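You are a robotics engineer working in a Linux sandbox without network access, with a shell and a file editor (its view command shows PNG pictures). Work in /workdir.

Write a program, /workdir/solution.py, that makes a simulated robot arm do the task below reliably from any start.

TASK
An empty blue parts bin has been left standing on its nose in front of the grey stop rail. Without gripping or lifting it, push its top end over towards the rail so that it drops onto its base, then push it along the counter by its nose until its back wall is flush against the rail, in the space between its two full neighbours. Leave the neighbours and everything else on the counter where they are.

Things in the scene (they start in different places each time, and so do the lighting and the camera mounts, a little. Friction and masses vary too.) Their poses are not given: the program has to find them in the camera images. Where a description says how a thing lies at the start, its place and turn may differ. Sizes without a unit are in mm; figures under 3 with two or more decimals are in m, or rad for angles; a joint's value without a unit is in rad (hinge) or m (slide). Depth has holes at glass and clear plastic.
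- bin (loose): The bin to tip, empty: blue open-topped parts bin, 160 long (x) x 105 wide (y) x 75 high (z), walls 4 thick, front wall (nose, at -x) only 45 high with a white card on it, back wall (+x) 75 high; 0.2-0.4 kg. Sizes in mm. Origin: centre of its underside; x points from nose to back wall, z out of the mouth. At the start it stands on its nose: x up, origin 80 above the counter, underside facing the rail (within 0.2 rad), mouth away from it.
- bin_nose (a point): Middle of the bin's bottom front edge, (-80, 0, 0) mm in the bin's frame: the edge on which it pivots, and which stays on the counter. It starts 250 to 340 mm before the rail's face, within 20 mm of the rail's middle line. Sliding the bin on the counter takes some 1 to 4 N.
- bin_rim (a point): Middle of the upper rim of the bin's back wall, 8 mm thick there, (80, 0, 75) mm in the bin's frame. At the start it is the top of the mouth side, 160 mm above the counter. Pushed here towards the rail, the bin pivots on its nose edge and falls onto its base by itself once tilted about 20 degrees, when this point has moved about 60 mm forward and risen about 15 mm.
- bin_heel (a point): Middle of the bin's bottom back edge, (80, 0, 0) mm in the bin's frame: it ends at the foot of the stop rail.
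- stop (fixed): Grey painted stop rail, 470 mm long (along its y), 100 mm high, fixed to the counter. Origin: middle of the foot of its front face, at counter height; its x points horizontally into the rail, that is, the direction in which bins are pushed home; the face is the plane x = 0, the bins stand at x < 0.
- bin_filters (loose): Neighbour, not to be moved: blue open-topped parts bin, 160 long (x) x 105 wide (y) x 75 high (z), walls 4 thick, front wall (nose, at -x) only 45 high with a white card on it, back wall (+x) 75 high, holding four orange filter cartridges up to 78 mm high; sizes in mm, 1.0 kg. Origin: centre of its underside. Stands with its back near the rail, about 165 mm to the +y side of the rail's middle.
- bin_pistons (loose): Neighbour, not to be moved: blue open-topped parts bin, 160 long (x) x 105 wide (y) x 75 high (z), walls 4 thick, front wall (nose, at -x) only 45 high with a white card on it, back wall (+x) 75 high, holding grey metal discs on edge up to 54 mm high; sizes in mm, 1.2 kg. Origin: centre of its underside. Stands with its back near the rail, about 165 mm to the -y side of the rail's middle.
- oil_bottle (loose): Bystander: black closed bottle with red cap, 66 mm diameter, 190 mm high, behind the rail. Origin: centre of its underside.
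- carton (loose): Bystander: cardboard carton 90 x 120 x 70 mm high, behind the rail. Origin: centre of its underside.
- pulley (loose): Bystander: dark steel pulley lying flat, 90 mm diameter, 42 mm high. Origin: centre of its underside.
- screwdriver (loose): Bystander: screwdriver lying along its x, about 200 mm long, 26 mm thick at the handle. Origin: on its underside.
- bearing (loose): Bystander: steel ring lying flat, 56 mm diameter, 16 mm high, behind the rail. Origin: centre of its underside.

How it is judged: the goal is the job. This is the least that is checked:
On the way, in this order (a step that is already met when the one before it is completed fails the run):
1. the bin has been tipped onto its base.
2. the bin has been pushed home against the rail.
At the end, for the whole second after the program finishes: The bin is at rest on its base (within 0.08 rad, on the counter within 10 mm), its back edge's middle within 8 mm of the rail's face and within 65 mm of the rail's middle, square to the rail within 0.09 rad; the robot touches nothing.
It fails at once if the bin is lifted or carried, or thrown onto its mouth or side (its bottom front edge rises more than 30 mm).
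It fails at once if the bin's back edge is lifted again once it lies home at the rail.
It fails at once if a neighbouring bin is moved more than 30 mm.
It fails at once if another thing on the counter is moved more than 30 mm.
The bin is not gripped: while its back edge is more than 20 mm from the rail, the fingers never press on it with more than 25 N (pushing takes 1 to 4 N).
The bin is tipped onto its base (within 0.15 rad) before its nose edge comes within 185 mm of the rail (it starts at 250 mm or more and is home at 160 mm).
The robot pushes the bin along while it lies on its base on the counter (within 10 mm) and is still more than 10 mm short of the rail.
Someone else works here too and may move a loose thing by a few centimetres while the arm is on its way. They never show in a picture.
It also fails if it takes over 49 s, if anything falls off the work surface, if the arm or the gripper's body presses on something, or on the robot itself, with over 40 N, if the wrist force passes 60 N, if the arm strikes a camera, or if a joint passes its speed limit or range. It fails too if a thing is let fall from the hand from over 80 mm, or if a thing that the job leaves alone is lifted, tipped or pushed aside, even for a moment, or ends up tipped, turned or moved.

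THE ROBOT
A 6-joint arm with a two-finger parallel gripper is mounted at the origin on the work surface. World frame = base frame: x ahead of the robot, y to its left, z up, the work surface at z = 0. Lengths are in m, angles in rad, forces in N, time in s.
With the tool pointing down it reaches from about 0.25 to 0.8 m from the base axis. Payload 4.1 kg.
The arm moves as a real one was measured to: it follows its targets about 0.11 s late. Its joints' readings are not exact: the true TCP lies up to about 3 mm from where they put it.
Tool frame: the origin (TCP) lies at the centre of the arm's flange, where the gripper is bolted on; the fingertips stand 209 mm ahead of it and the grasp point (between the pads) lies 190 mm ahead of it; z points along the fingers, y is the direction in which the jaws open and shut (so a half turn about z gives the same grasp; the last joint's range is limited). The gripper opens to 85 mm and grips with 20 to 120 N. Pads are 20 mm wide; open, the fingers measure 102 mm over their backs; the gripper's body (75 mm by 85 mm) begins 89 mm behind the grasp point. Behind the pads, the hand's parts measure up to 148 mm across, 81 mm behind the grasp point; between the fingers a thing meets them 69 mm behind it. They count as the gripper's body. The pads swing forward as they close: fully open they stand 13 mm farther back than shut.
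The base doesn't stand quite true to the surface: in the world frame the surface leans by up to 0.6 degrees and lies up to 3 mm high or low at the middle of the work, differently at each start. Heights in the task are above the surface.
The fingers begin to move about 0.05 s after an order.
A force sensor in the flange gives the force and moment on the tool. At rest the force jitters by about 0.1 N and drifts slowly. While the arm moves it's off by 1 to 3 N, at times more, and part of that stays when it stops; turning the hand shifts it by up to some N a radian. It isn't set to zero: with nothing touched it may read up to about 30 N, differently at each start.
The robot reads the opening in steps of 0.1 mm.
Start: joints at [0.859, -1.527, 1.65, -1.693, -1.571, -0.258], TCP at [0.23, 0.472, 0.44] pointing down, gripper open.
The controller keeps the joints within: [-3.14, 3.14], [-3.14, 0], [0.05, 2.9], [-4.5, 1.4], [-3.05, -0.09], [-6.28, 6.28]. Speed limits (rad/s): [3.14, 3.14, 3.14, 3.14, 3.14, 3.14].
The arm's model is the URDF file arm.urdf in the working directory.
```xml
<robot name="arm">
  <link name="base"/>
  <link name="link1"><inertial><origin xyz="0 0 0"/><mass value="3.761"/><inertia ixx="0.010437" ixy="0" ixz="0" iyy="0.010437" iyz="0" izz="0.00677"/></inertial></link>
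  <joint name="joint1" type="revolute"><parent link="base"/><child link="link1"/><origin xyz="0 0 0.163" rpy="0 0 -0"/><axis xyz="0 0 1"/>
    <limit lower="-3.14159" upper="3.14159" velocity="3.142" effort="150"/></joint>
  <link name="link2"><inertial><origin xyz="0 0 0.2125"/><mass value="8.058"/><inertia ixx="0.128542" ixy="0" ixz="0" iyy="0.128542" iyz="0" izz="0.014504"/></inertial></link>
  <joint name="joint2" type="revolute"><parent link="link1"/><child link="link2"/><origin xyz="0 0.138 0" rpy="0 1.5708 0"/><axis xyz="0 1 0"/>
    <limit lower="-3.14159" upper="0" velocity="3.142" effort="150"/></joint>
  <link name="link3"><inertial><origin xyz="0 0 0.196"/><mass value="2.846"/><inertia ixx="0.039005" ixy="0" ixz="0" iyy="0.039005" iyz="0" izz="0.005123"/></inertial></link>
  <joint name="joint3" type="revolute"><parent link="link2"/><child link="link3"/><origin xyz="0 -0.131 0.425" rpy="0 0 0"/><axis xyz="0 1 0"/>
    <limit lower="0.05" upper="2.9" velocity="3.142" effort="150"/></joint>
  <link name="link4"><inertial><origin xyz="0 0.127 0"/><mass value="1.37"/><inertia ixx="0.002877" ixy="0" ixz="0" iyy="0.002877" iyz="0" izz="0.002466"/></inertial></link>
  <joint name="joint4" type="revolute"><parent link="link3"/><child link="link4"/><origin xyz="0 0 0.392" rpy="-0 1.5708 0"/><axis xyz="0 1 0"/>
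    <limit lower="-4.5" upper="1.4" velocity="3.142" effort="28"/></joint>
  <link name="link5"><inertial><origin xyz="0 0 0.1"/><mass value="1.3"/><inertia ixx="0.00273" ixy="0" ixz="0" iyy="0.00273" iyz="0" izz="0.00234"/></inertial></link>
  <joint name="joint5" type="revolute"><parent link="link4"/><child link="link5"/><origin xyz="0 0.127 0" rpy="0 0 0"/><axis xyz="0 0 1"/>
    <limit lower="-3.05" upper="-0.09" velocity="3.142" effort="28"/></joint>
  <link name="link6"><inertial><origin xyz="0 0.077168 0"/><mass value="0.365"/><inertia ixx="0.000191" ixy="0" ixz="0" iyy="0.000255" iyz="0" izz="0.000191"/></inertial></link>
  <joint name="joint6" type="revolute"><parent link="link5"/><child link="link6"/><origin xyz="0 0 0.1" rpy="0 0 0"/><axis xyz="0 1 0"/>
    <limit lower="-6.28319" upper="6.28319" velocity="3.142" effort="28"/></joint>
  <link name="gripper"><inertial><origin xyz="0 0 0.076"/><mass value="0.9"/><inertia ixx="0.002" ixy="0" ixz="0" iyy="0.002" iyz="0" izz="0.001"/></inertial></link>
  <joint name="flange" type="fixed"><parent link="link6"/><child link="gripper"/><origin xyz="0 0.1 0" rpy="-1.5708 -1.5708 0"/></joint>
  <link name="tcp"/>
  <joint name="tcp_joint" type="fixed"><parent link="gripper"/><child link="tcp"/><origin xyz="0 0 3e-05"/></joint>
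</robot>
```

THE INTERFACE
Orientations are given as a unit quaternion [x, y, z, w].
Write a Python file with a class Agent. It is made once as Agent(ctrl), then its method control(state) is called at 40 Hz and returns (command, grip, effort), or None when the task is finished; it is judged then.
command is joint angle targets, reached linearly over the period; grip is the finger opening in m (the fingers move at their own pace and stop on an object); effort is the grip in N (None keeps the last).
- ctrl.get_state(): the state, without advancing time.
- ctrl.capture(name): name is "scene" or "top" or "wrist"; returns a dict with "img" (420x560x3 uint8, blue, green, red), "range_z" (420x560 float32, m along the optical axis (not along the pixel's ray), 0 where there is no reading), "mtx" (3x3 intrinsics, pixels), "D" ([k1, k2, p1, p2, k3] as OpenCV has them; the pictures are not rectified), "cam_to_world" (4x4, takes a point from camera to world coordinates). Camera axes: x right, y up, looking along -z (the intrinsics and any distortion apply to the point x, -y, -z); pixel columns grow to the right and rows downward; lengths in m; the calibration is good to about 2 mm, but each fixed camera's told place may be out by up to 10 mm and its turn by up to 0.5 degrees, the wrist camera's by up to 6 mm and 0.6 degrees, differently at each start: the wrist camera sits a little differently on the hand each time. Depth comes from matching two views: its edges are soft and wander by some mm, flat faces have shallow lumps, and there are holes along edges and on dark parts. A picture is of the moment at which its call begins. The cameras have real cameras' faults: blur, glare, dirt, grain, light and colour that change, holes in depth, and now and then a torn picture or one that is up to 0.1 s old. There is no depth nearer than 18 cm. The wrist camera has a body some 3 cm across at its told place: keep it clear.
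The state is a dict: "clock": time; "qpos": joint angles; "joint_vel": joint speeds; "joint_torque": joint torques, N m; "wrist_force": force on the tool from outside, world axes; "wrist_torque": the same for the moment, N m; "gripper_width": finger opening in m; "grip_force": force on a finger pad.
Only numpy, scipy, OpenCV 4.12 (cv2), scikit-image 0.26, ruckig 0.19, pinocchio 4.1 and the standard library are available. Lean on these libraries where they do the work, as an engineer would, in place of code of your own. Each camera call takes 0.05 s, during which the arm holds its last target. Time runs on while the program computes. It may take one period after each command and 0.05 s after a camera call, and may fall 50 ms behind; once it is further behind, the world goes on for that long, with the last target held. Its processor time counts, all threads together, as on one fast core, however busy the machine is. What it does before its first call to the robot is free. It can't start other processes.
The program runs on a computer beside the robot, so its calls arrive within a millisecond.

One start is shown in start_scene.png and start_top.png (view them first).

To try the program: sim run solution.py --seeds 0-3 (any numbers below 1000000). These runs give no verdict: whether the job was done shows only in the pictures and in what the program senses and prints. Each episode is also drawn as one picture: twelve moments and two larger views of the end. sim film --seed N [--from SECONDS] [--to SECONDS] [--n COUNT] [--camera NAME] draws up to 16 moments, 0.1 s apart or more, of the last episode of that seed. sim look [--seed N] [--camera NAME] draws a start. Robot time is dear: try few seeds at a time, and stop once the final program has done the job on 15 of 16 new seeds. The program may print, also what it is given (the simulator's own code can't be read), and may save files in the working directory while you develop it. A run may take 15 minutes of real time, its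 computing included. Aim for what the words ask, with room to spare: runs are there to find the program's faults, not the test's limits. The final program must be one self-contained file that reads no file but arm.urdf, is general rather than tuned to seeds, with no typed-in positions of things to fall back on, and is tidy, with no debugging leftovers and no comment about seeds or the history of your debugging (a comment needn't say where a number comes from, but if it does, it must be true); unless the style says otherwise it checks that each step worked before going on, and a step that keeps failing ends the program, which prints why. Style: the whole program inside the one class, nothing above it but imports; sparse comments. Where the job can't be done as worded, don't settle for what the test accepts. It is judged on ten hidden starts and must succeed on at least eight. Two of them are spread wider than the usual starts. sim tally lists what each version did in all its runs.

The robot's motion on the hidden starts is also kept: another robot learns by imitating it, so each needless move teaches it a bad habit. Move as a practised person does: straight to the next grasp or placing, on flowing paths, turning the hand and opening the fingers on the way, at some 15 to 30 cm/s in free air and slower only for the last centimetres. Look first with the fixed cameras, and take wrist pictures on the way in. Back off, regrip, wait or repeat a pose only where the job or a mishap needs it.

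View /workdir/start_scene.png

View /workdir/start_top.png

```bash
cd /workdir; ls -la; sim --help; sim run --help; sim look --help; sim film --help; nproc; python -V
```

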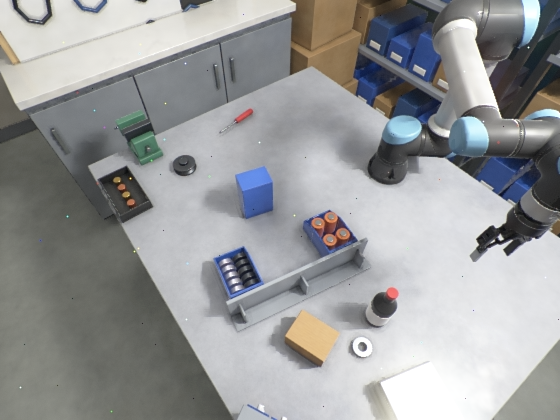

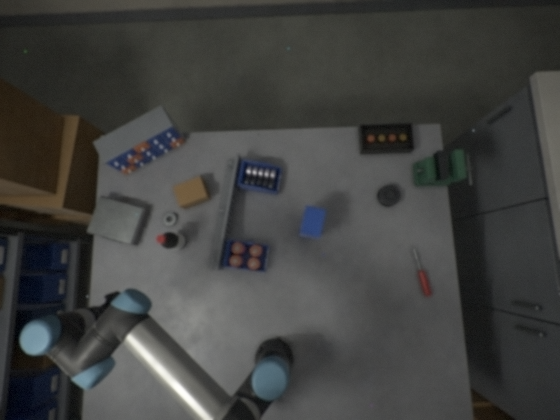

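```text
total 564
drwxr-xr-x  3 agent agent   4096 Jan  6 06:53 .
drwxr-xr-x 23 root  root    4096 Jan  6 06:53 ..
-rw-r--r--  1 agent agent   2852 Jan  1  1970 arm.urdf
drwxr-xr-x  2 agent agent   4096 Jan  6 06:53 pics
-rw-r--r--  1 agent agent 293585 Jan  1  1970 start_scene.png
-rw-r--r--  1 agent agent 263034 Jan  1  1970 start_top.png
usage: sim [-h] {run,look,film,tally} ...

positional arguments:
  {run,look,film,tally}

options:
  -h, --help            show this help message and exit
usage: sim run [-h] [--seeds SEEDS] [--film] program

positional arguments:
  program

options:
  -h, --help     show this help message and exit
  --seeds SEEDS
  --film
usage: sim look [-h] [--seed SEED] [--camera CAMERA]

options:
  -h, --help       show this help message and exit
  --seed SEED
  --camera CAMERA
usage: sim film [-h] [--seed SEED] [--from START] [--to STOP] [--n N]
                [--camera CAMERA]

options:
  -h, --help       show this help message and exit
  --seed SEED
  --from START
  --to STOP
  --n N
  --camera CAMERA
4
Python 3.13.15
```

```bash
cd /workdir; mkdir -p d; cat > grab.py <<'E'
import numpy as np, pickle, time, os
class Agent:
    def __init__(s, ctrl):
        s.c=ctrl
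    def control(s, st):
        d={'st':st}
        for n in ('scene','top','wrist'):
            d[n]=[s.c.capture(n) for _ in range(2)]
        k=len(os.listdir('/workdir/d'))
        pickle.dump(d,open(f'/workdir/d/g{k}.pk','wb'))
        np.set_printoptions(precision=4,suppress=True)
        print(k,st)
        for n in ('scene','top','wrist'):
            c=d[n][0]; print(n,c['mtx'],c['D'],c['cam_to_world'])
        return None
E
sim run grab.py --seeds 0-5; ls d pics
```

```text
seed 0: ran (1.6 s)
  peaks (forces smoothed over 0.04 s; joint_speed as a share of its limit): {'wrist_N': 0.02, 'joint_speed': 0.0}
  printed:
    3 {'clock': 0.0, 'qpos': array([ 0.8589, -1.5271,  1.6496, -1.6932, -1.5708, -0.2581]), 'joint_vel': array([ 0.0006, -0.0006, -0.0012,  0.0002, -0.0012,  0.0004]), 'joint_torque': array([  0.0165, -24.9006, -22.9368,  -2.5739,  -0.0222,   0.0246]), 'wrist_force': array([  8.316 ,  16.0198, -26.8355]), 'wrist_torque': array([ 0.3727, -0.4735, -0.1666]), 'grip_force': 0.0, 'gripper_width': 0.085396}
    scene [[344.4525   0.     272.1237]
     [  0.     343.56   211.4688]
     [  0.       0.       1.    ]] [-0.0514  0.0538 -0.0002  0.0007 -0.0175] [[-0.8287 -0.4541  0.3273  0.8957]
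     [ 0.5596 -0.6865  0.4644  0.4664]
     [ 0.0138  0.5679  0.823   1.0307]
     [ 0.      0.      0.      1.    ]]
    top [[304.71     0.     283.5833]
     [  0.     304.71   213.1867]
     [  0.       0.       1.    ]] [0. 0. 0. 0. 0.] [[-0.0102  0.9893 -0.1452  0.3849]
     [-0.9999 -0.0106 -0.0025 -0.072 ]
     [-0.004   0.1452  0.9894  1.249 ]
     [ 0.      0.      0.      1.    ]]
    wrist [[204.6445   0.     288.8618]
     [  0.     204.2639 214.475 ]
     [  0.       0.       1.    ]] [0. 0. 0. 0. 0.] [[ 0.8989  0.4218  0.119   0.2633]
     [-0.4382  0.8649  0.2448  0.5473]
     [ 0.0003 -0.2722  0.9622  0.4196]
     [ 0.      0.      0.      1.    ]]
seed 1: ran (1.6 s)
  peaks (forces smoothed over 0.04 s; joint_speed as a share of its limit): {'wrist_N': 0.02, 'joint_speed': 0.0}
  printed:
    1 {'clock': 0.0, 'qpos': array([ 0.8589, -1.5271,  1.6496, -1.6932, -1.5708, -0.2581]), 'joint_vel': array([-0.0005,  0.0001, -0.0011, -0.    ,  0.001 ,  0.001 ]), 'joint_torque': array([ -0.1849, -24.5748, -22.9483,  -2.5818,   0.0421,   0.0572]), 'wrist_force': array([  2.3957, -15.2462,  -6.9192]), 'wrist_torque': array([-0.1573,  0.0701, -0.2018]), 'grip_force': 0.0, 'gripper_width': 0.085396}
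    scene [[344.4525   0.     272.1237]
     [  0.     343.56   211.4688]
     [  0.       0.       1.    ]] [-0.0514  0.0538 -0.0002  0.0007 -0.0175] [[-0.8119 -0.4727  0.3426  0.9082]
     [ 0.5837 -0.6689  0.4603  0.4524]
     [ 0.0116  0.5737  0.819   0.9796]
     [ 0.      0.      0.      1.    ]]
    top [[304.71     0.     283.5833]
     [  0.     304.71   213.1867]
     [  0.       0.       1.    ]] [0. 0. 0. 0. 0.] [[-0.0199  0.989  -0.1463  0.3727]
     [-0.9998 -0.0205 -0.0028 -0.0523]
     [-0.0058  0.1462  0.9892  1.2656]
     [ 0.      0.      0.      1.    ]]
    wrist [[204.6445   0.     288.8618]
     [  0.     204.2639 214.475 ]
     [  0.       0.       1.    ]] [0. 0. 0. 0. 0.] [[ 0.8989  0.4218  0.119   0.2633]
     [-0.4382  0.8649  0.2448  0.5473]
     [ 0.0003 -0.2722  0.9622  0.4196]
     [ 0.      0.      0.      1.    ]]
seed 2: ran (1.6 s)
  peaks (forces smoothed over 0.04 s; joint_speed as a share of its limit): {'wrist_N': 0.03, 'joint_speed': 0.0}
  printed:
    2 {'clock': 0.0, 'qpos': array([ 0.8589, -1.5271,  1.6496, -1.6932, -1.5708, -0.2581]), 'joint_vel': array([-0.0004, -0.0005,  0.0007,  0.0002,  0.0009, -0.001 ]), 'joint_torque': array([  0.0698, -25.1289, -22.9309,  -2.5719,  -0.0154,  -0.0442]), 'wrist_force': array([ -0.6214,  -5.8311, -23.0226]), 'wrist_torque': array([ 0.2358,  0.2933, -0.08  ]), 'grip_force': 0.0, 'gripper_width': 0.085396}
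    scene [[344.4525   0.     272.1237]
     [  0.     343.56   211.4688]
     [  0.       0.       1.    ]] [-0.0514  0.0538 -0.0002  0.0007 -0.0175] [[-0.8197 -0.4719  0.3246  0.9118]
     [ 0.5727 -0.6651  0.4793  0.4745]
     [-0.0103  0.5787  0.8154  1.0108]
     [ 0.      0.      0.      1.    ]]
    top [[304.71     0.     283.5833]
     [  0.     304.71   213.1867]
     [  0.       0.       1.    ]] [0. 0. 0. 0. 0.] [[ 0.0138  0.9881 -0.1533  0.3749]
     [-0.9997  0.0166  0.0168 -0.0467]
     [ 0.0192  0.1531  0.988   1.2733]
     [ 0.      0.      0.      1.    ]]
    wrist [[204.6445   0.     288.8618]
     [  0.     204.2639 214.475 ]
     [  0.       0.       1.    ]] [0. 0. 0. 0. 0.] [[ 0.8989  0.4218  0.119   0.2633]
     [-0.4382  0.8649  0.2448  0.5473]
     [ 0.0003 -0.2722  0.9622  0.4196]
     [ 0.      0.      0.      1.    ]]
seed 3: ran (1.6 s)
  peaks (forces smoothed over 0.04 s; joint_speed as a share of its limit): {'wrist_N': 0.02, 'joint_speed': 0.0}
  printed:
    0 {'clock': 0.0, 'qpos': array([ 0.8589, -1.5271,  1.6496, -1.6932, -1.5708, -0.2581]), 'joint_vel': array([-0.0005,  0.0008,  0.0003,  0.    ,  0.0003, -0.0009]), 'joint_torque': array([  0.2751, -25.3103, -22.9342,  -2.4989,   0.0285,  -0.0088]), 'wrist_force': array([ 7.5535, -0.0326,  0.7011]), 'wrist_torque': array([ 0.0004, -0.0996, -0.0459]), 'grip_force': 0.0, 'gripper_width': 0.085396}
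    scene [[344.4525   0.     272.1237]
     [  0.     343.56   211.4688]
     [  0.       0.       1.    ]] [-0.0514  0.0538 -0.0002  0.0007 -0.0175] [[-0.8205 -0.4749  0.3183  0.904 ]
     [ 0.5715 -0.6685  0.4759  0.464 ]
     [-0.0132  0.5724  0.8199  1.0114]
     [ 0.      0.      0.      1.    ]]
    top [[304.71     0.     283.5833]
     [  0.     304.71   213.1867]
     [  0.       0.       1.    ]] [0. 0. 0. 0. 0.] [[ 0.0235  0.9913 -0.1296  0.3771]
     [-0.9997  0.0223 -0.0108 -0.0581]
     [-0.0078  0.1298  0.9915  1.2702]
     [ 0.      0.      0.      1.    ]]
    wrist [[204.6445   0.     288.8618]
     [  0.     204.2639 214.475 ]
     [  0.       0.       1.    ]] [0. 0. 0. 0. 0.] [[ 0.8989  0.4218  0.119   0.2633]
     [-0.4382  0.8649  0.2448  0.5473]
     [ 0.0003 -0.2722  0.9622  0.4196]
     [ 0.      0.      0.      1.    ]]
seed 4: ran (1.6 s)
  peaks (forces smoothed over 0.04 s; joint_speed as a share of its limit): {'wrist_N': 0.02, 'joint_speed': 0.0}
  printed:
    4 {'clock': 0.0, 'qpos': array([ 0.8589, -1.5271,  1.6496, -1.6932, -1.5708, -0.2581]), 'joint_vel': array([-0.0002,  0.0003, -0.0004, -0.0008, -0.0006,  0.0004]), 'joint_torque': array([ -0.1322, -24.7036, -22.9924,  -2.5667,  -0.0705,  -0.0336]), 'wrist_force': array([-18.7965,  -1.5701,  -5.6868]), 'wrist_torque': array([ 0.018 ,  0.581 , -0.2122]), 'grip_force': 0.0, 'gripper_width': 0.085396}
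    scene [[344.4525   0.     272.1237]
     [  0.     343.56   211.4688]
     [  0.       0.       1.    ]] [-0.0514  0.0538 -0.0002  0.0007 -0.0175] [[-0.804  -0.4772  0.3548  0.9172]
     [ 0.5946 -0.6465  0.4779  0.4926]
     [ 0.0014  0.5952  0.8035  1.0114]
     [ 0.      0.      0.      1.    ]]
    top [[304.71     0.     283.5833]
     [  0.     304.71   213.1867]
     [  0.       0.       1.    ]] [0. 0. 0. 0. 0.] [[ 0.0092  0.9886 -0.1505  0.3716]
     [-0.9999  0.0071 -0.014  -0.0644]
     [-0.0128  0.1506  0.9885  1.2699]
     [ 0.      0.      0.      1.    ]]
    wrist [[204.6445   0.     288.8618]
     [  0.     204.2639 214.475 ]
     [  0.       0.       1.    ]] [0. 0. 0. 0. 0.] [[ 0.8989  0.4218  0.119   0.2633]
     [-0.4382  0.8649  0.2448  0.5473]
     [ 0.0003 -0.2722  0.9622  0.4196]
     [ 0.      0.      0.      1.    ]]
seed 5: ran (1.6 s)
  peaks (forces smoothed over 0.04 s; joint_speed as a share of its limit): {'wrist_N': 0.02, 'joint_speed': 0.0}
  printed:
    5 {'clock': 0.0, 'qpos': array([ 0.8589, -1.5271,  1.6496, -1.6932, -1.5708, -0.2581]), 'joint_vel': array([ 0.0004,  0.0013, -0.0004, -0.0015,  0.0003, -0.    ]), 'joint_torque': array([  0.0017, -25.2882, -23.0057,  -2.519 ,  -0.091 ,   0.0286]), 'wrist_force': array([  3.681 , -18.848 ,  -3.6799]), 'wrist_torque': array([-1.142 , -0.3759,  0.778 ]), 'grip_force': 0.0, 'gripper_width': 0.085396}
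    scene [[344.4525   0.     272.1237]
     [  0.     343.56   211.4688]
     [  0.       0.       1.    ]] [-0.0514  0.0538 -0.0002  0.0007 -0.0175] [[-0.848  -0.4247  0.3171  0.9039]
     [ 0.5296 -0.7013  0.4772  0.4537]
     [ 0.0197  0.5726  0.8196  1.0129]
     [ 0.      0.      0.      1.    ]]
    top [[304.71     0.     283.5833]
     [  0.     304.71   213.1867]
     [  0.       0.       1.    ]] [0. 0. 0. 0. 0.] [[-0.0188  0.9897 -0.1417  0.3745]
     [-0.9998 -0.0174  0.0109 -0.0532]
     [ 0.0083  0.1419  0.9899  1.254 ]
     [ 0.      0.      0.      1.    ]]
    wrist [[204.6445   0.     288.8618]
     [  0.     204.2639 214.475 ]
     [  0.       0.       1.    ]] [0. 0. 0. 0. 0.] [[ 0.8989  0.4218  0.119   0.2633]
     [-0.4382  0.8649  0.2448  0.5473]
     [ 0.0003 -0.2722  0.9622  0.4196]
     [ 0.      0.      0.      1.    ]]
6 run
d:
g0.pk
g1.pk
g2.pk
g3.pk
g4.pk
g5.pk

pics:
```

```bash
cd /workdir; cat > v.py <<'E'
import numpy as np, pickle, cv2
def cloud(c):
    h,w=c['range_z'].shape
    u,v=np.meshgrid(np.arange(w),np.arange(h))
    n=cv2.undistortPoints(np.stack([u,v],-1).reshape(-1,1,2).astype(np.float32),c['mtx'],np.asarray(c['D'],float)).reshape(h,w,2)
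    z=c['range_z']
    p=np.stack([n[...,0]*z,-n[...,1]*z,-z],-1)
    T=c['cam_to_world']
    return p@T[:3,:3].T+T[:3,3], z>0
def ortho(c,res=0.002):
    P,ok=cloud(c); P=P[ok]; col=c['img'][ok]
    m=(P[:,2]>-.05)&(P[:,2]<.25); P=P[m]; col=col[m]
    o=np.argsort(P[:,2]); P=P[o]; col=col[o]
    r=((0.9-P[:,0])/res).astype(int); cc=((0.45-P[:,1])/res).astype(int)
    H,W=int(.75/res),int(1./res)
    m=(r>=0)&(r<H)&(cc>=0)&(cc<W)
    a=np.zeros((H,W,3),np.uint8); b=a.copy()
    a[r[m],cc[m]]=col[m]
    hc=cv2.applyColorMap(np.clip((P[m,2]+.02)/.2*255,0,255).astype(np.uint8)[:,None],cv2.COLORMAP_TURBO)[:,0]
    b[r[m],cc[m]]=hc
    return np.hstack([a,b])
if __name__=='__main__':
    D=[pickle.load(open(f'd/g{k}.pk','rb')) for k in range(6)]
    cv2.imwrite('a.png',np.vstack([np.hstack([d[n][0]['img'] for n in ('scene','top','wrist')]) for d in D[:4]]))
    def hm(c):
        P,ok=cloud(c); h=cv2.applyColorMap(np.clip((P[...,2]+.02)/.2*255,0,255).astype(np.uint8),cv2.COLORMAP_TURBO); h[~ok]=0; return h
    cv2.imwrite('b.png',np.vstack([np.hstack([hm(d[n][0]) for n in ('scene','top','wrist')]) for d in D[:4]]))
    cv2.imwrite('c.png',np.vstack([np.hstack([ortho(d[n][0]) for n in ('scene','top')]) for d in D[:4]]))
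E
python v.py
```

View /workdir/a.png

View /workdir/b.png

View /workdir/c.png

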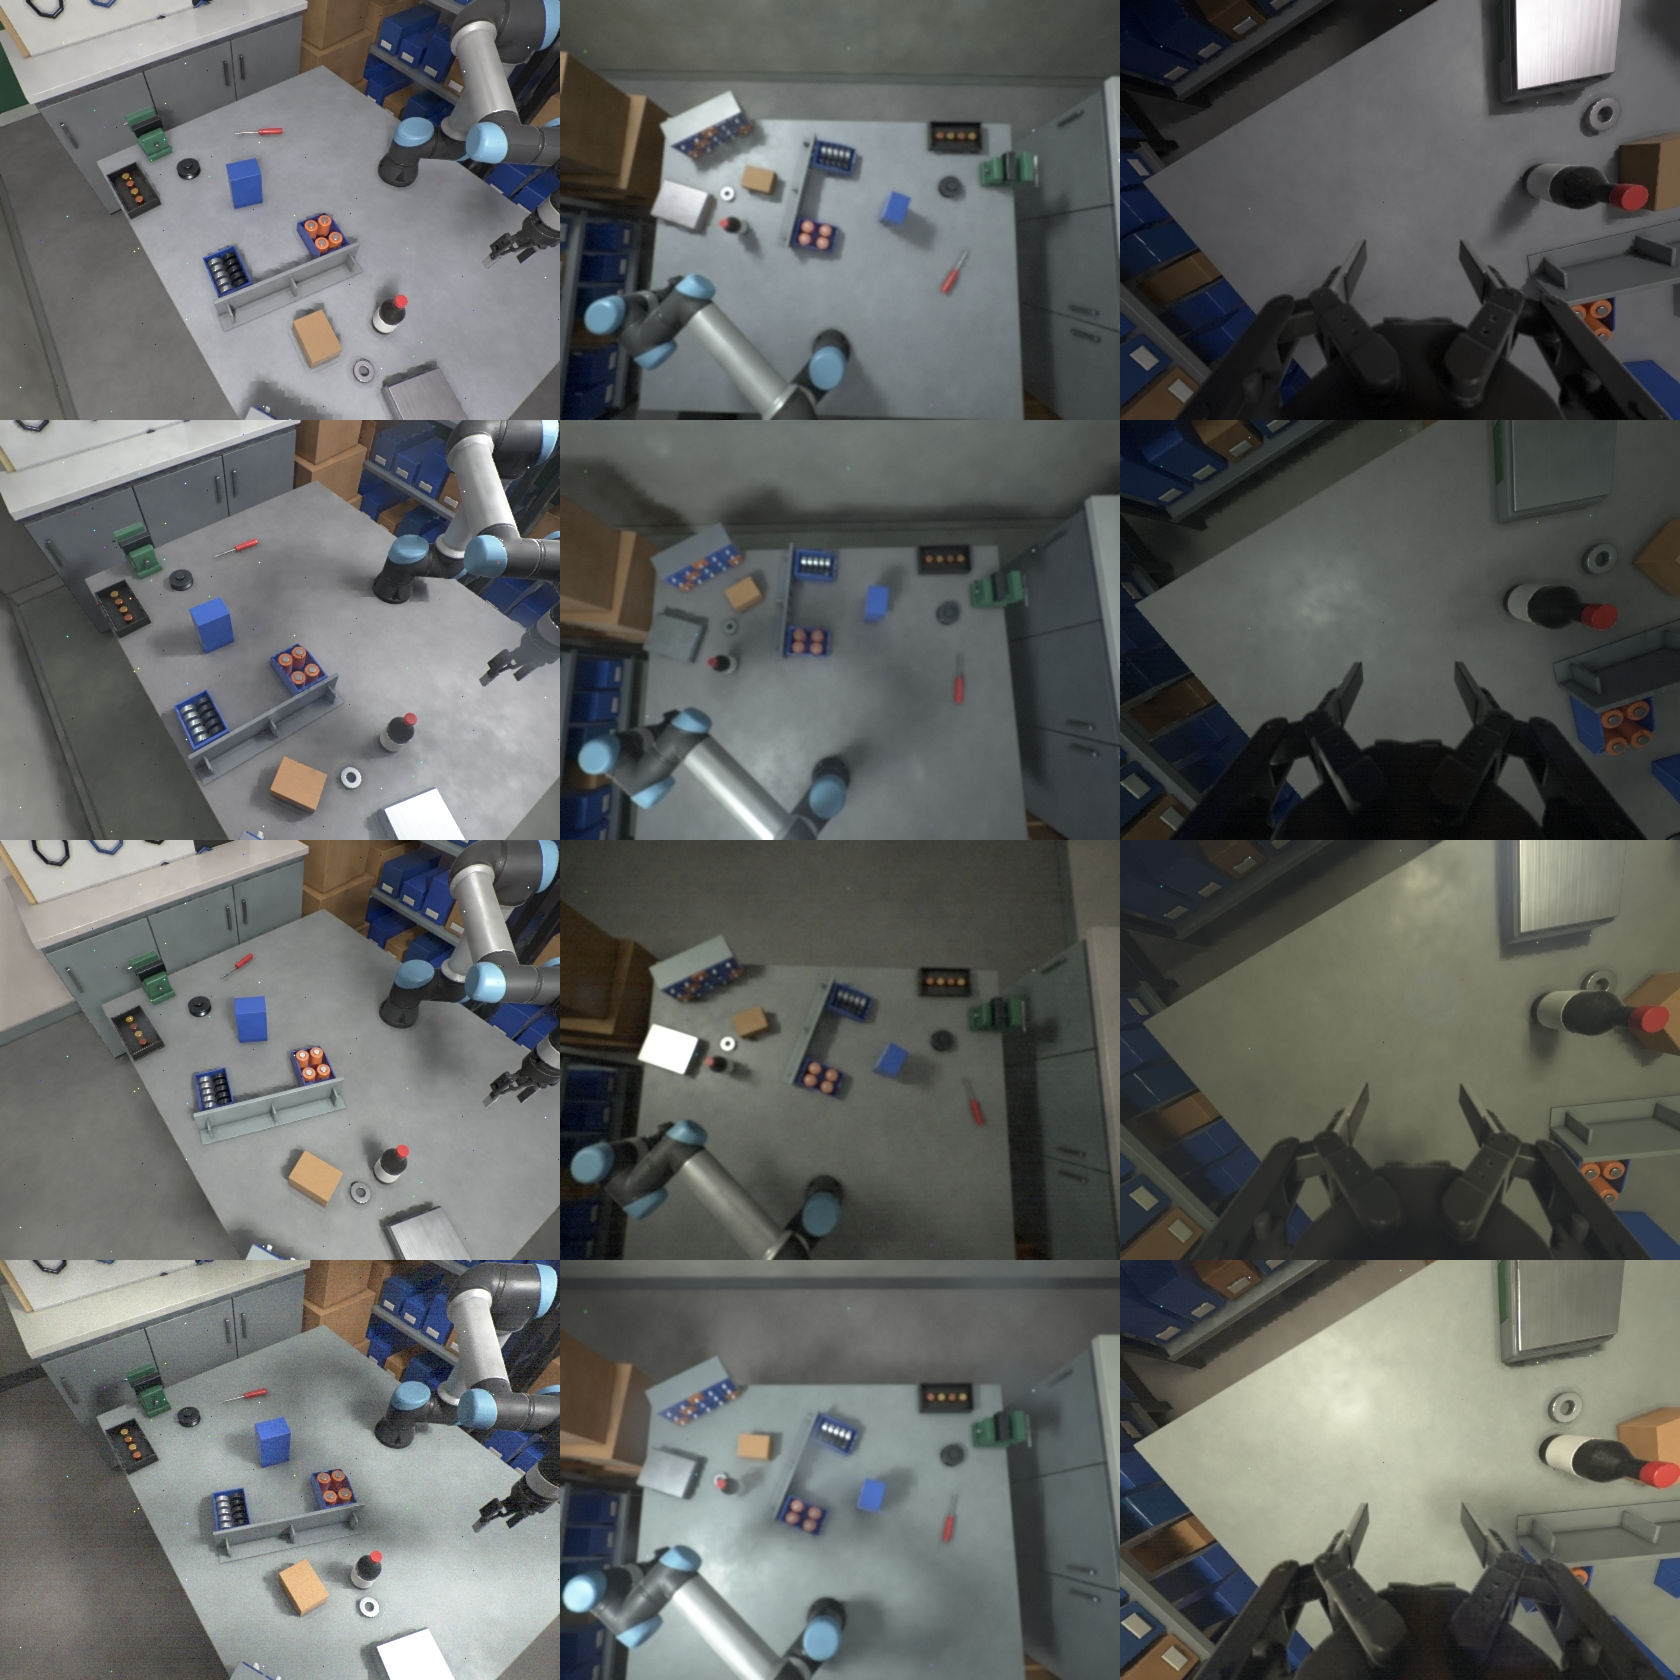

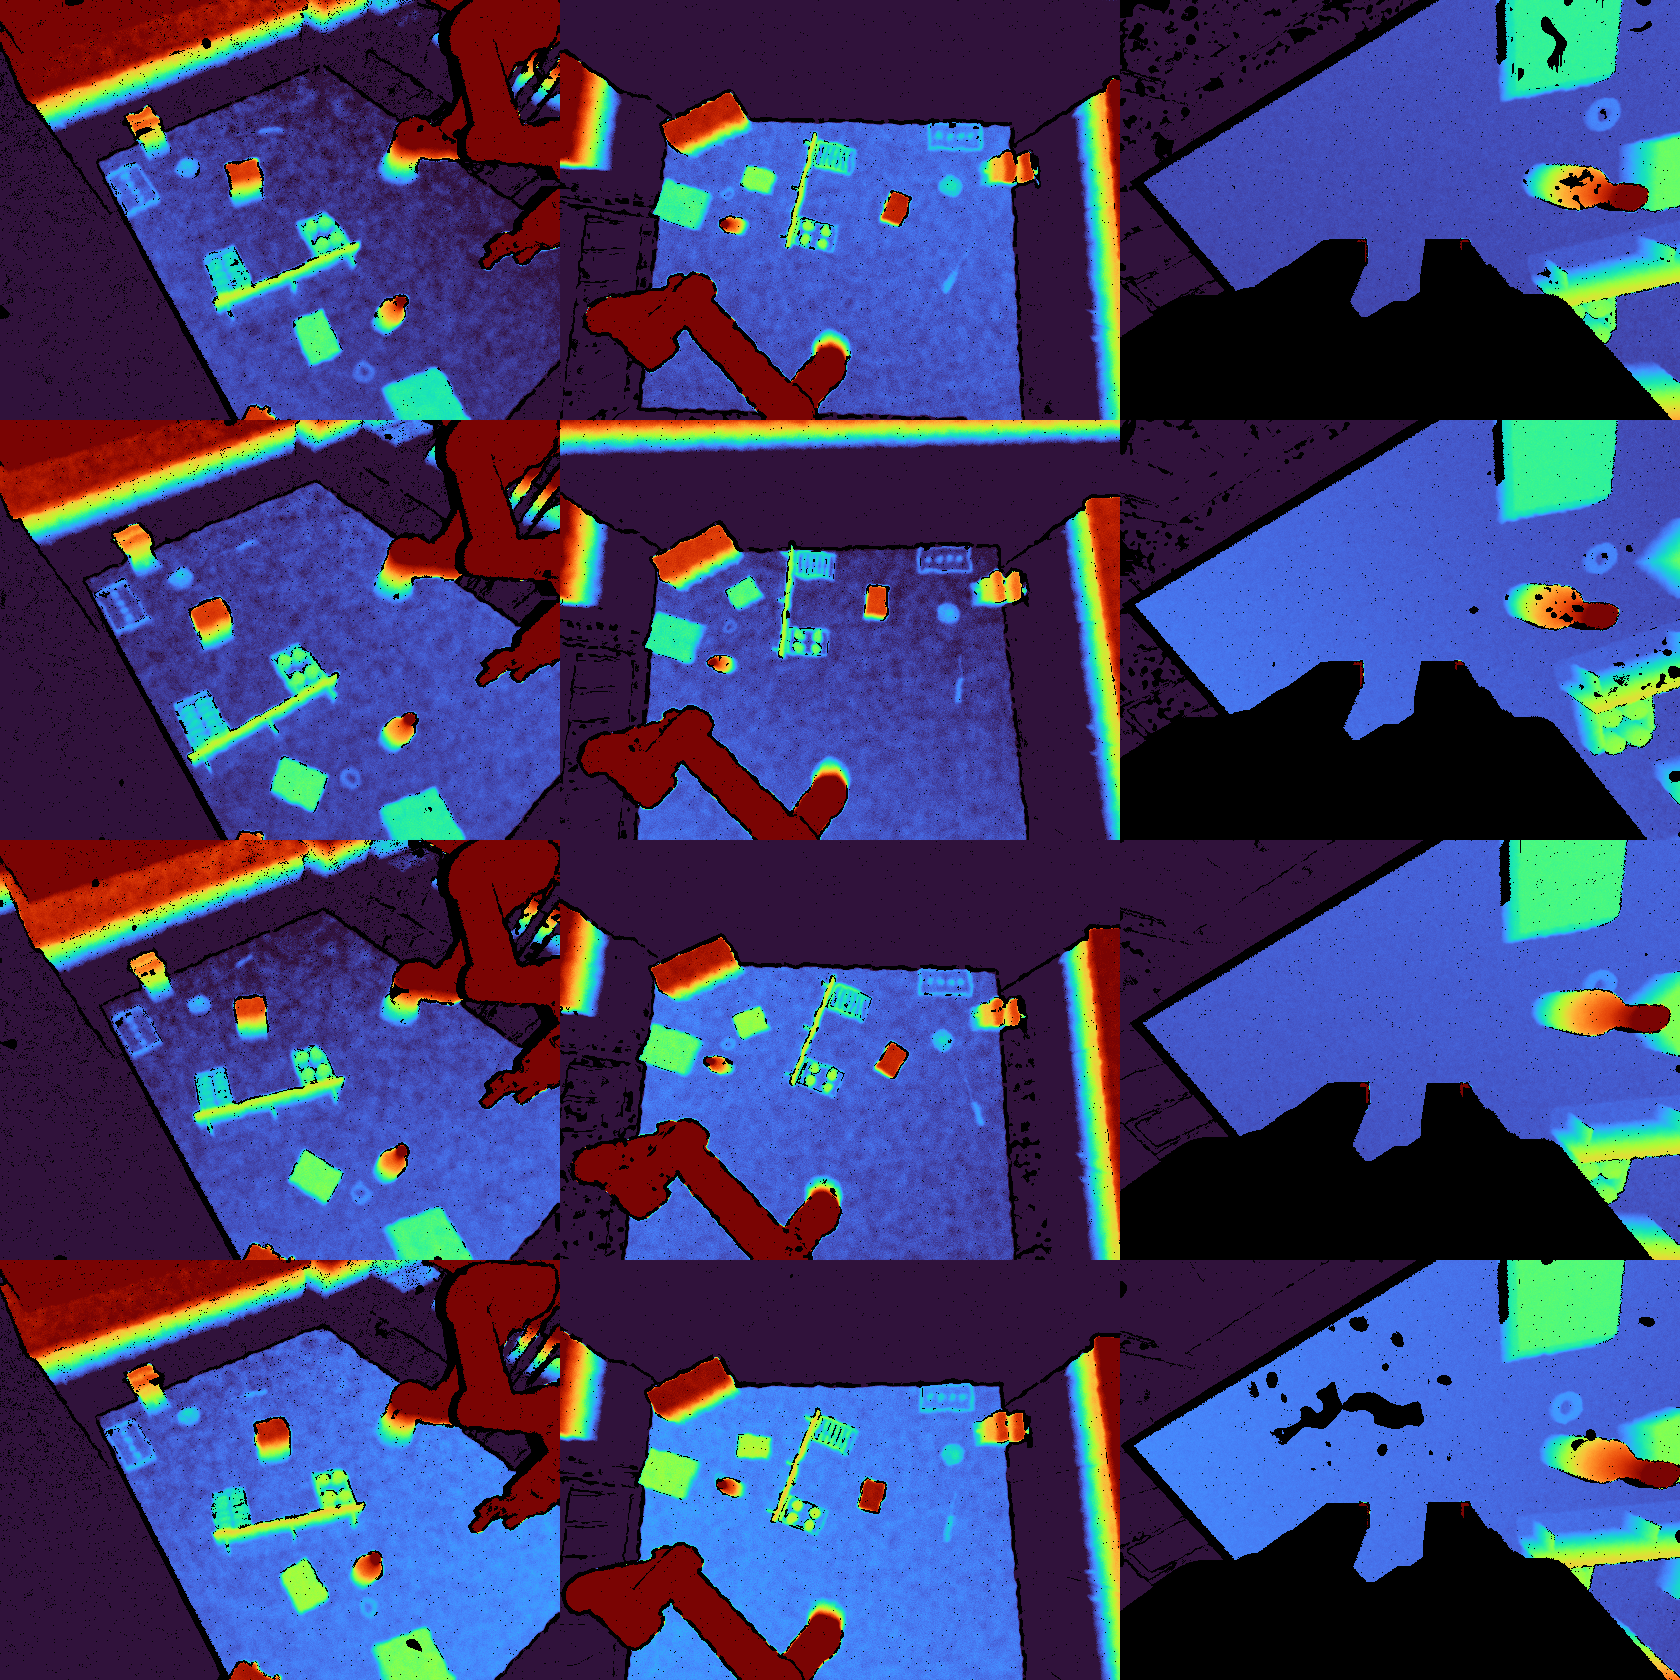

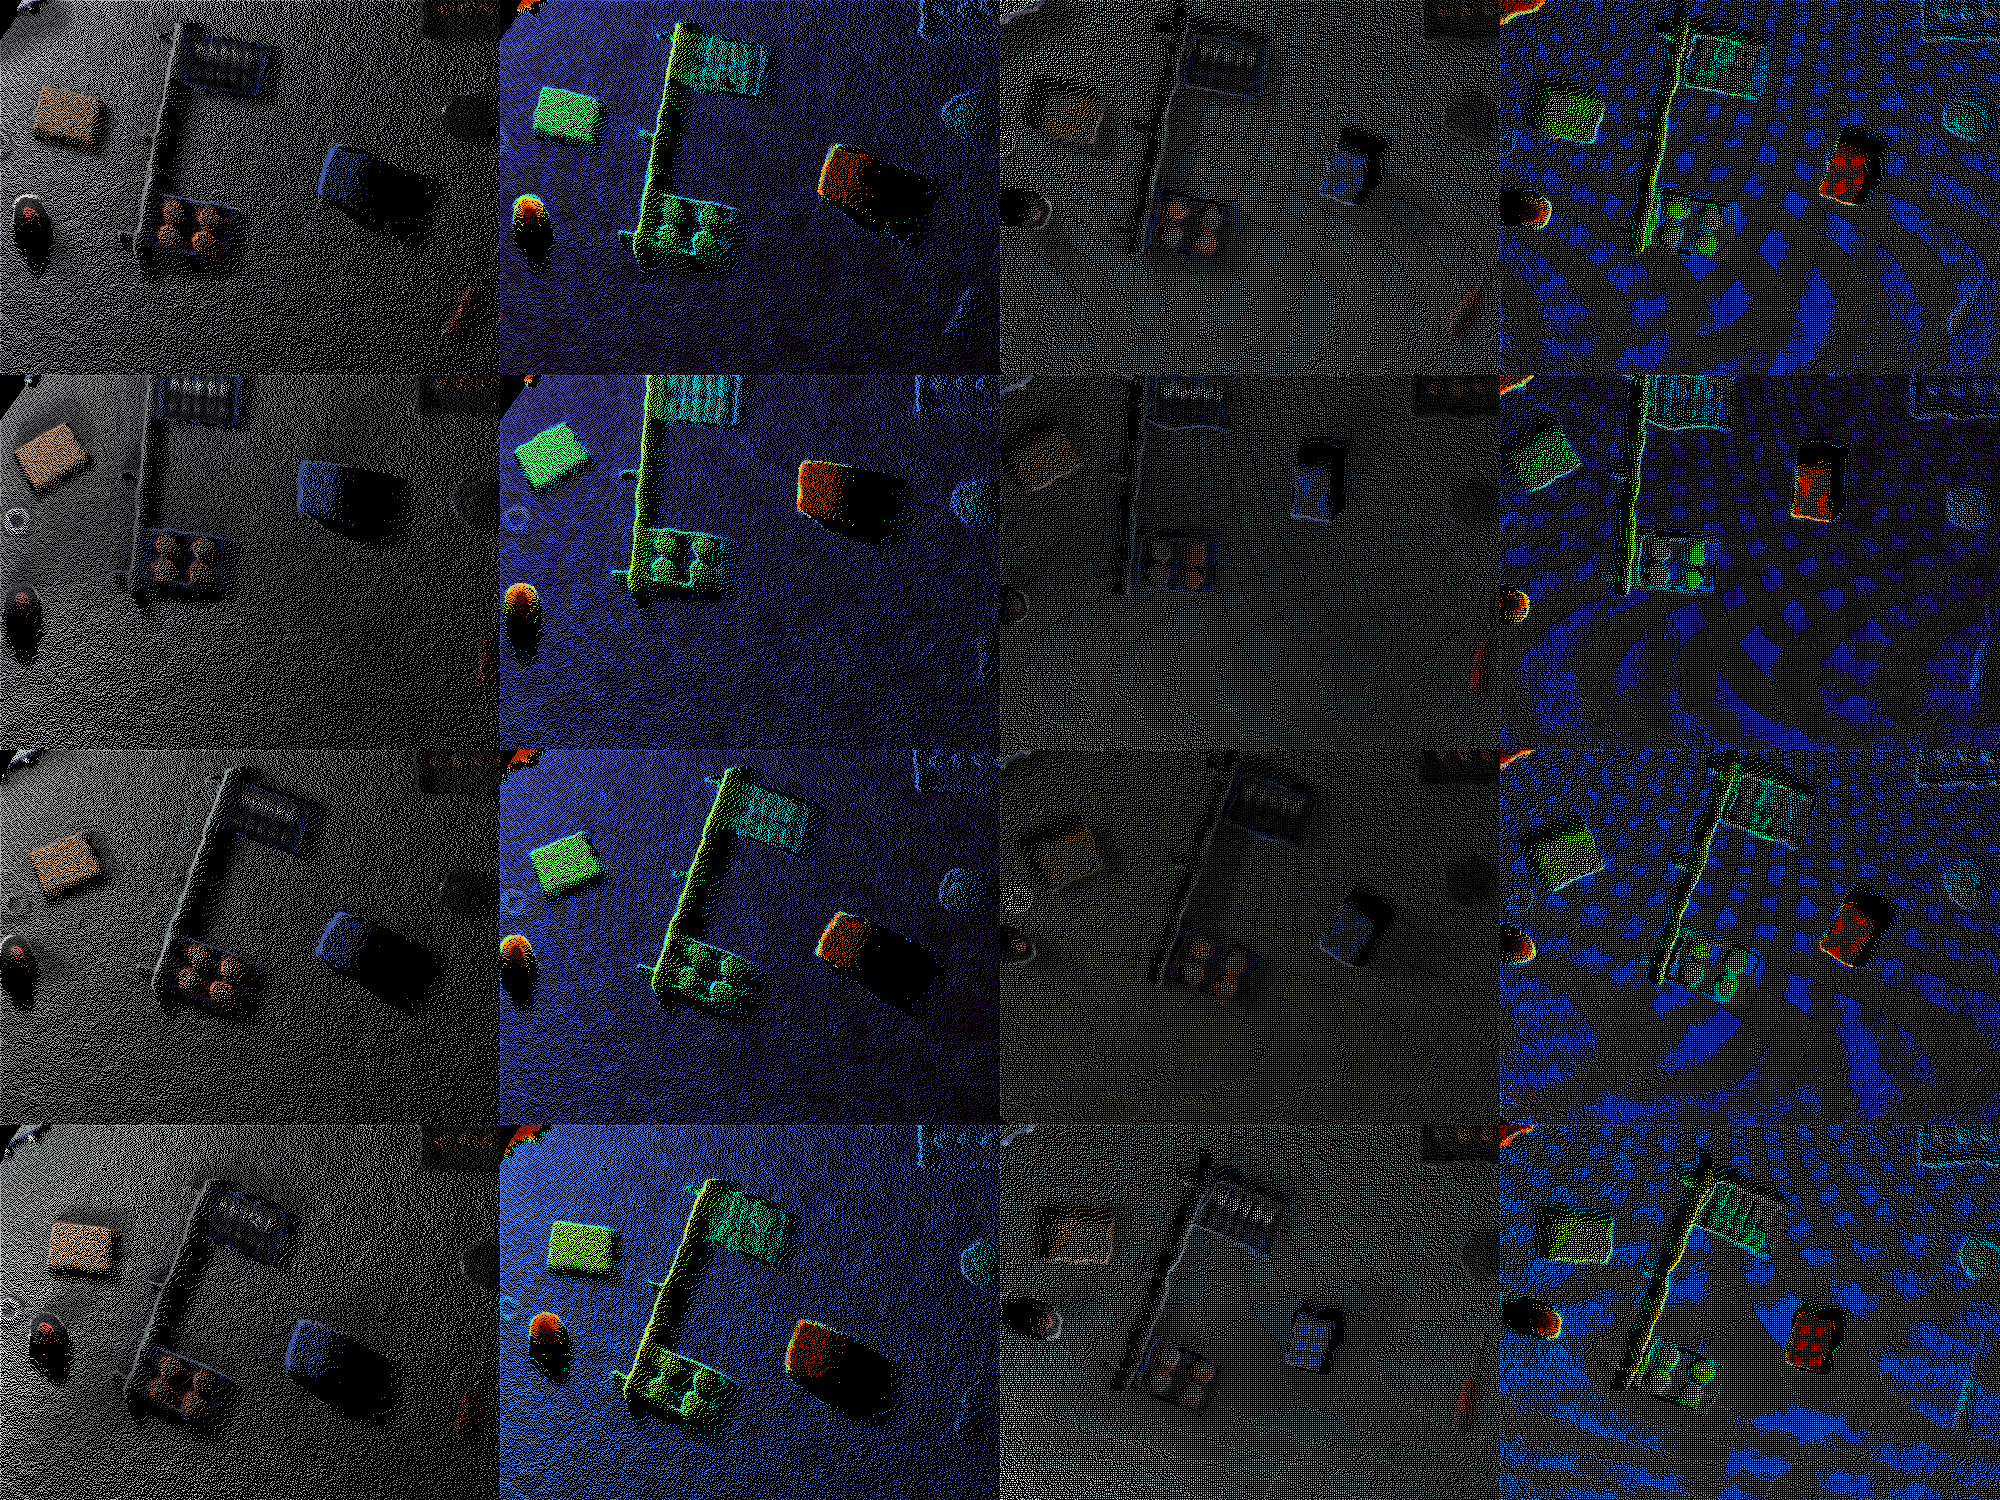

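```bash
cd /workdir; cat > p.py <<'E'
import numpy as np, pickle, cv2, pinocchio as pin
from v import cloud
np.set_printoptions(precision=4,suppress=True,linewidth=150)
m=pin.buildModelFromUrdf('arm.urdf'); dd=m.createData()
D=[pickle.load(open(f'd/g{k}.pk','rb')) for k in range(6)]
pin.framesForwardKinematics(m,dd,D[0]['st']['qpos']); T=dd.oMf[m.getFrameId('tcp')].homogeneous
print(T); print(np.linalg.inv(T)@D[0]['wrist'][0]['cam_to_world'])
rows=[]
for d in D:
  row=[]
  for n in ('scene','top'):
   for c in d[n][:1]:
    P,ok=cloud(c); ok&=(P[...,0]>.15)&(np.hypot(P[...,0],P[...,1])<1.0)
    Q=P[ok][::20]; A=np.c_[Q[:,:2],np.ones(len(Q))]; w=np.zeros(3)
    for tol in (.035,.015,.008,.006):
        k=abs(Q[:,2]-A@w)<tol; w=np.linalg.lstsq(A[k],Q[k,2],rcond=None)[0]
    h=P[...,2]-P[...,:2]@w[:2]-w[2]
    im=c['img'].astype(float); b,g,r=im[...,0],im[...,1],im[...,2]
    top=ok&(h>.148)&(h<.175)&(b>1.4*r)&(P[...,1]<0)&(P[...,0]>.3)
    rect=cv2.minAreaRect(P[top][:,:2].astype(np.float32))
    print(n,w,'sd',np.std((Q[:,2]-A@w)[k]).round(4),'bin',np.array(rect[0]),np.array(rect[1]),round(rect[2],1),np.median(h[top]).round(4),np.median(im[top],0),'tab',np.median(im[ok&(abs(h)<.005)],0))
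    bl=(b>1.45*r+4)&(b>1.2*g+4)
    o=c['img'].copy(); o[bl]=(255,0,255); o[ok&(h>.088)&(h<.115)]=(0,255,0)
    row.append(o[80:340,130:400])
  rows.append(np.vstack(row))
cv2.imwrite('a.png',np.hstack(rows))
E
python p.py
```

View /workdir/a.png

```text
[[ 0.4384  0.8988 -0.0001  0.2302]
 [ 0.8988 -0.4384 -0.0001  0.4719]
 [-0.0001 -0.     -1.      0.4397]
 [ 0.      0.      0.      1.    ]]
[[ 0.0002  0.9623  0.2721  0.0824]
 [ 1.     -0.0001 -0.0004 -0.0033]
 [-0.0003  0.2721 -0.9623  0.0201]
 [ 0.      0.      0.      1.    ]]
scene [ 0.0123  0.0003 -0.0152] sd 0.0026 bin [ 0.5515 -0.2366] [0.0823 0.1048] 67.0 0.1587 [177.  96.  66.] tab [163. 157. 155.]
top [ 0.0083 -0.0023 -0.0016] sd 0.0028 bin [ 0.5485 -0.2415] [0.0723 0.1021] 70.2 0.1581 [166.  97.  69.] tab [152. 149. 139.]
scene [-0.0061  0.0044 -0.0039] sd 0.0026 bin [ 0.6756 -0.1892] [0.0849 0.102 ] 86.2 0.1587 [199. 113.  78.] tab [140. 137. 137.]
top [-0.0097  0.0071 -0.0023] sd 0.0027 bin [ 0.6631 -0.1798] [0.072 0.104] 83.0 0.1588 [160.  94.  64.] tab [104. 103.  98.]
scene [ 0.0022  0.0146 -0.0072] sd 0.0026 bin [ 0.5186 -0.2375] [0.0794 0.0967] 64.2 0.1586 [192. 107.  77.] tab [151. 152. 149.]
top [ 0.0052  0.0084 -0.    ] sd 0.0028 bin [ 0.5289 -0.2476] [0.0721 0.1035] 57.3 0.1595 [119.  71.  51.] tab [91. 98. 95.]
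scene [-0.0061  0.0123  0.0093] sd 0.0027 bin [ 0.4534 -0.1732] [0.0845 0.1035] 75.7 0.1581 [202. 116.  83.] tab [169. 171. 164.]
top [-0.002   0.0073  0.0138] sd 0.0027 bin [ 0.4637 -0.1684] [0.072  0.0984] 73.1 0.1585 [188. 112.  80.] tab [149. 149. 136.]
scene [-0.0106 -0.0013  0.0126] sd 0.0026 bin [ 0.5009 -0.2752] [0.0851 0.0971] 66.4 0.1583 [207. 119.  84.] tab [153. 150. 145.]
top [-0.0084 -0.0019  0.0046] sd 0.0027 bin [ 0.4963 -0.2653] [0.0679 0.0951] 64.5 0.1583 [173. 117.  90.] tab [121. 129. 121.]
scene [-0.003   0.0054  0.0039] sd 0.0026 bin [ 0.4936 -0.2404] [0.0819 0.1045] 59.7 0.1589 [205. 119.  90.] tab [160. 159. 160.]
top [ 0.0008  0.0094 -0.0051] sd 0.0028 bin [ 0.5945 -0.4461] [0.1019 0.5838] 26.8 0.1592 [203. 109.  74.] tab [152. 140. 128.]
```

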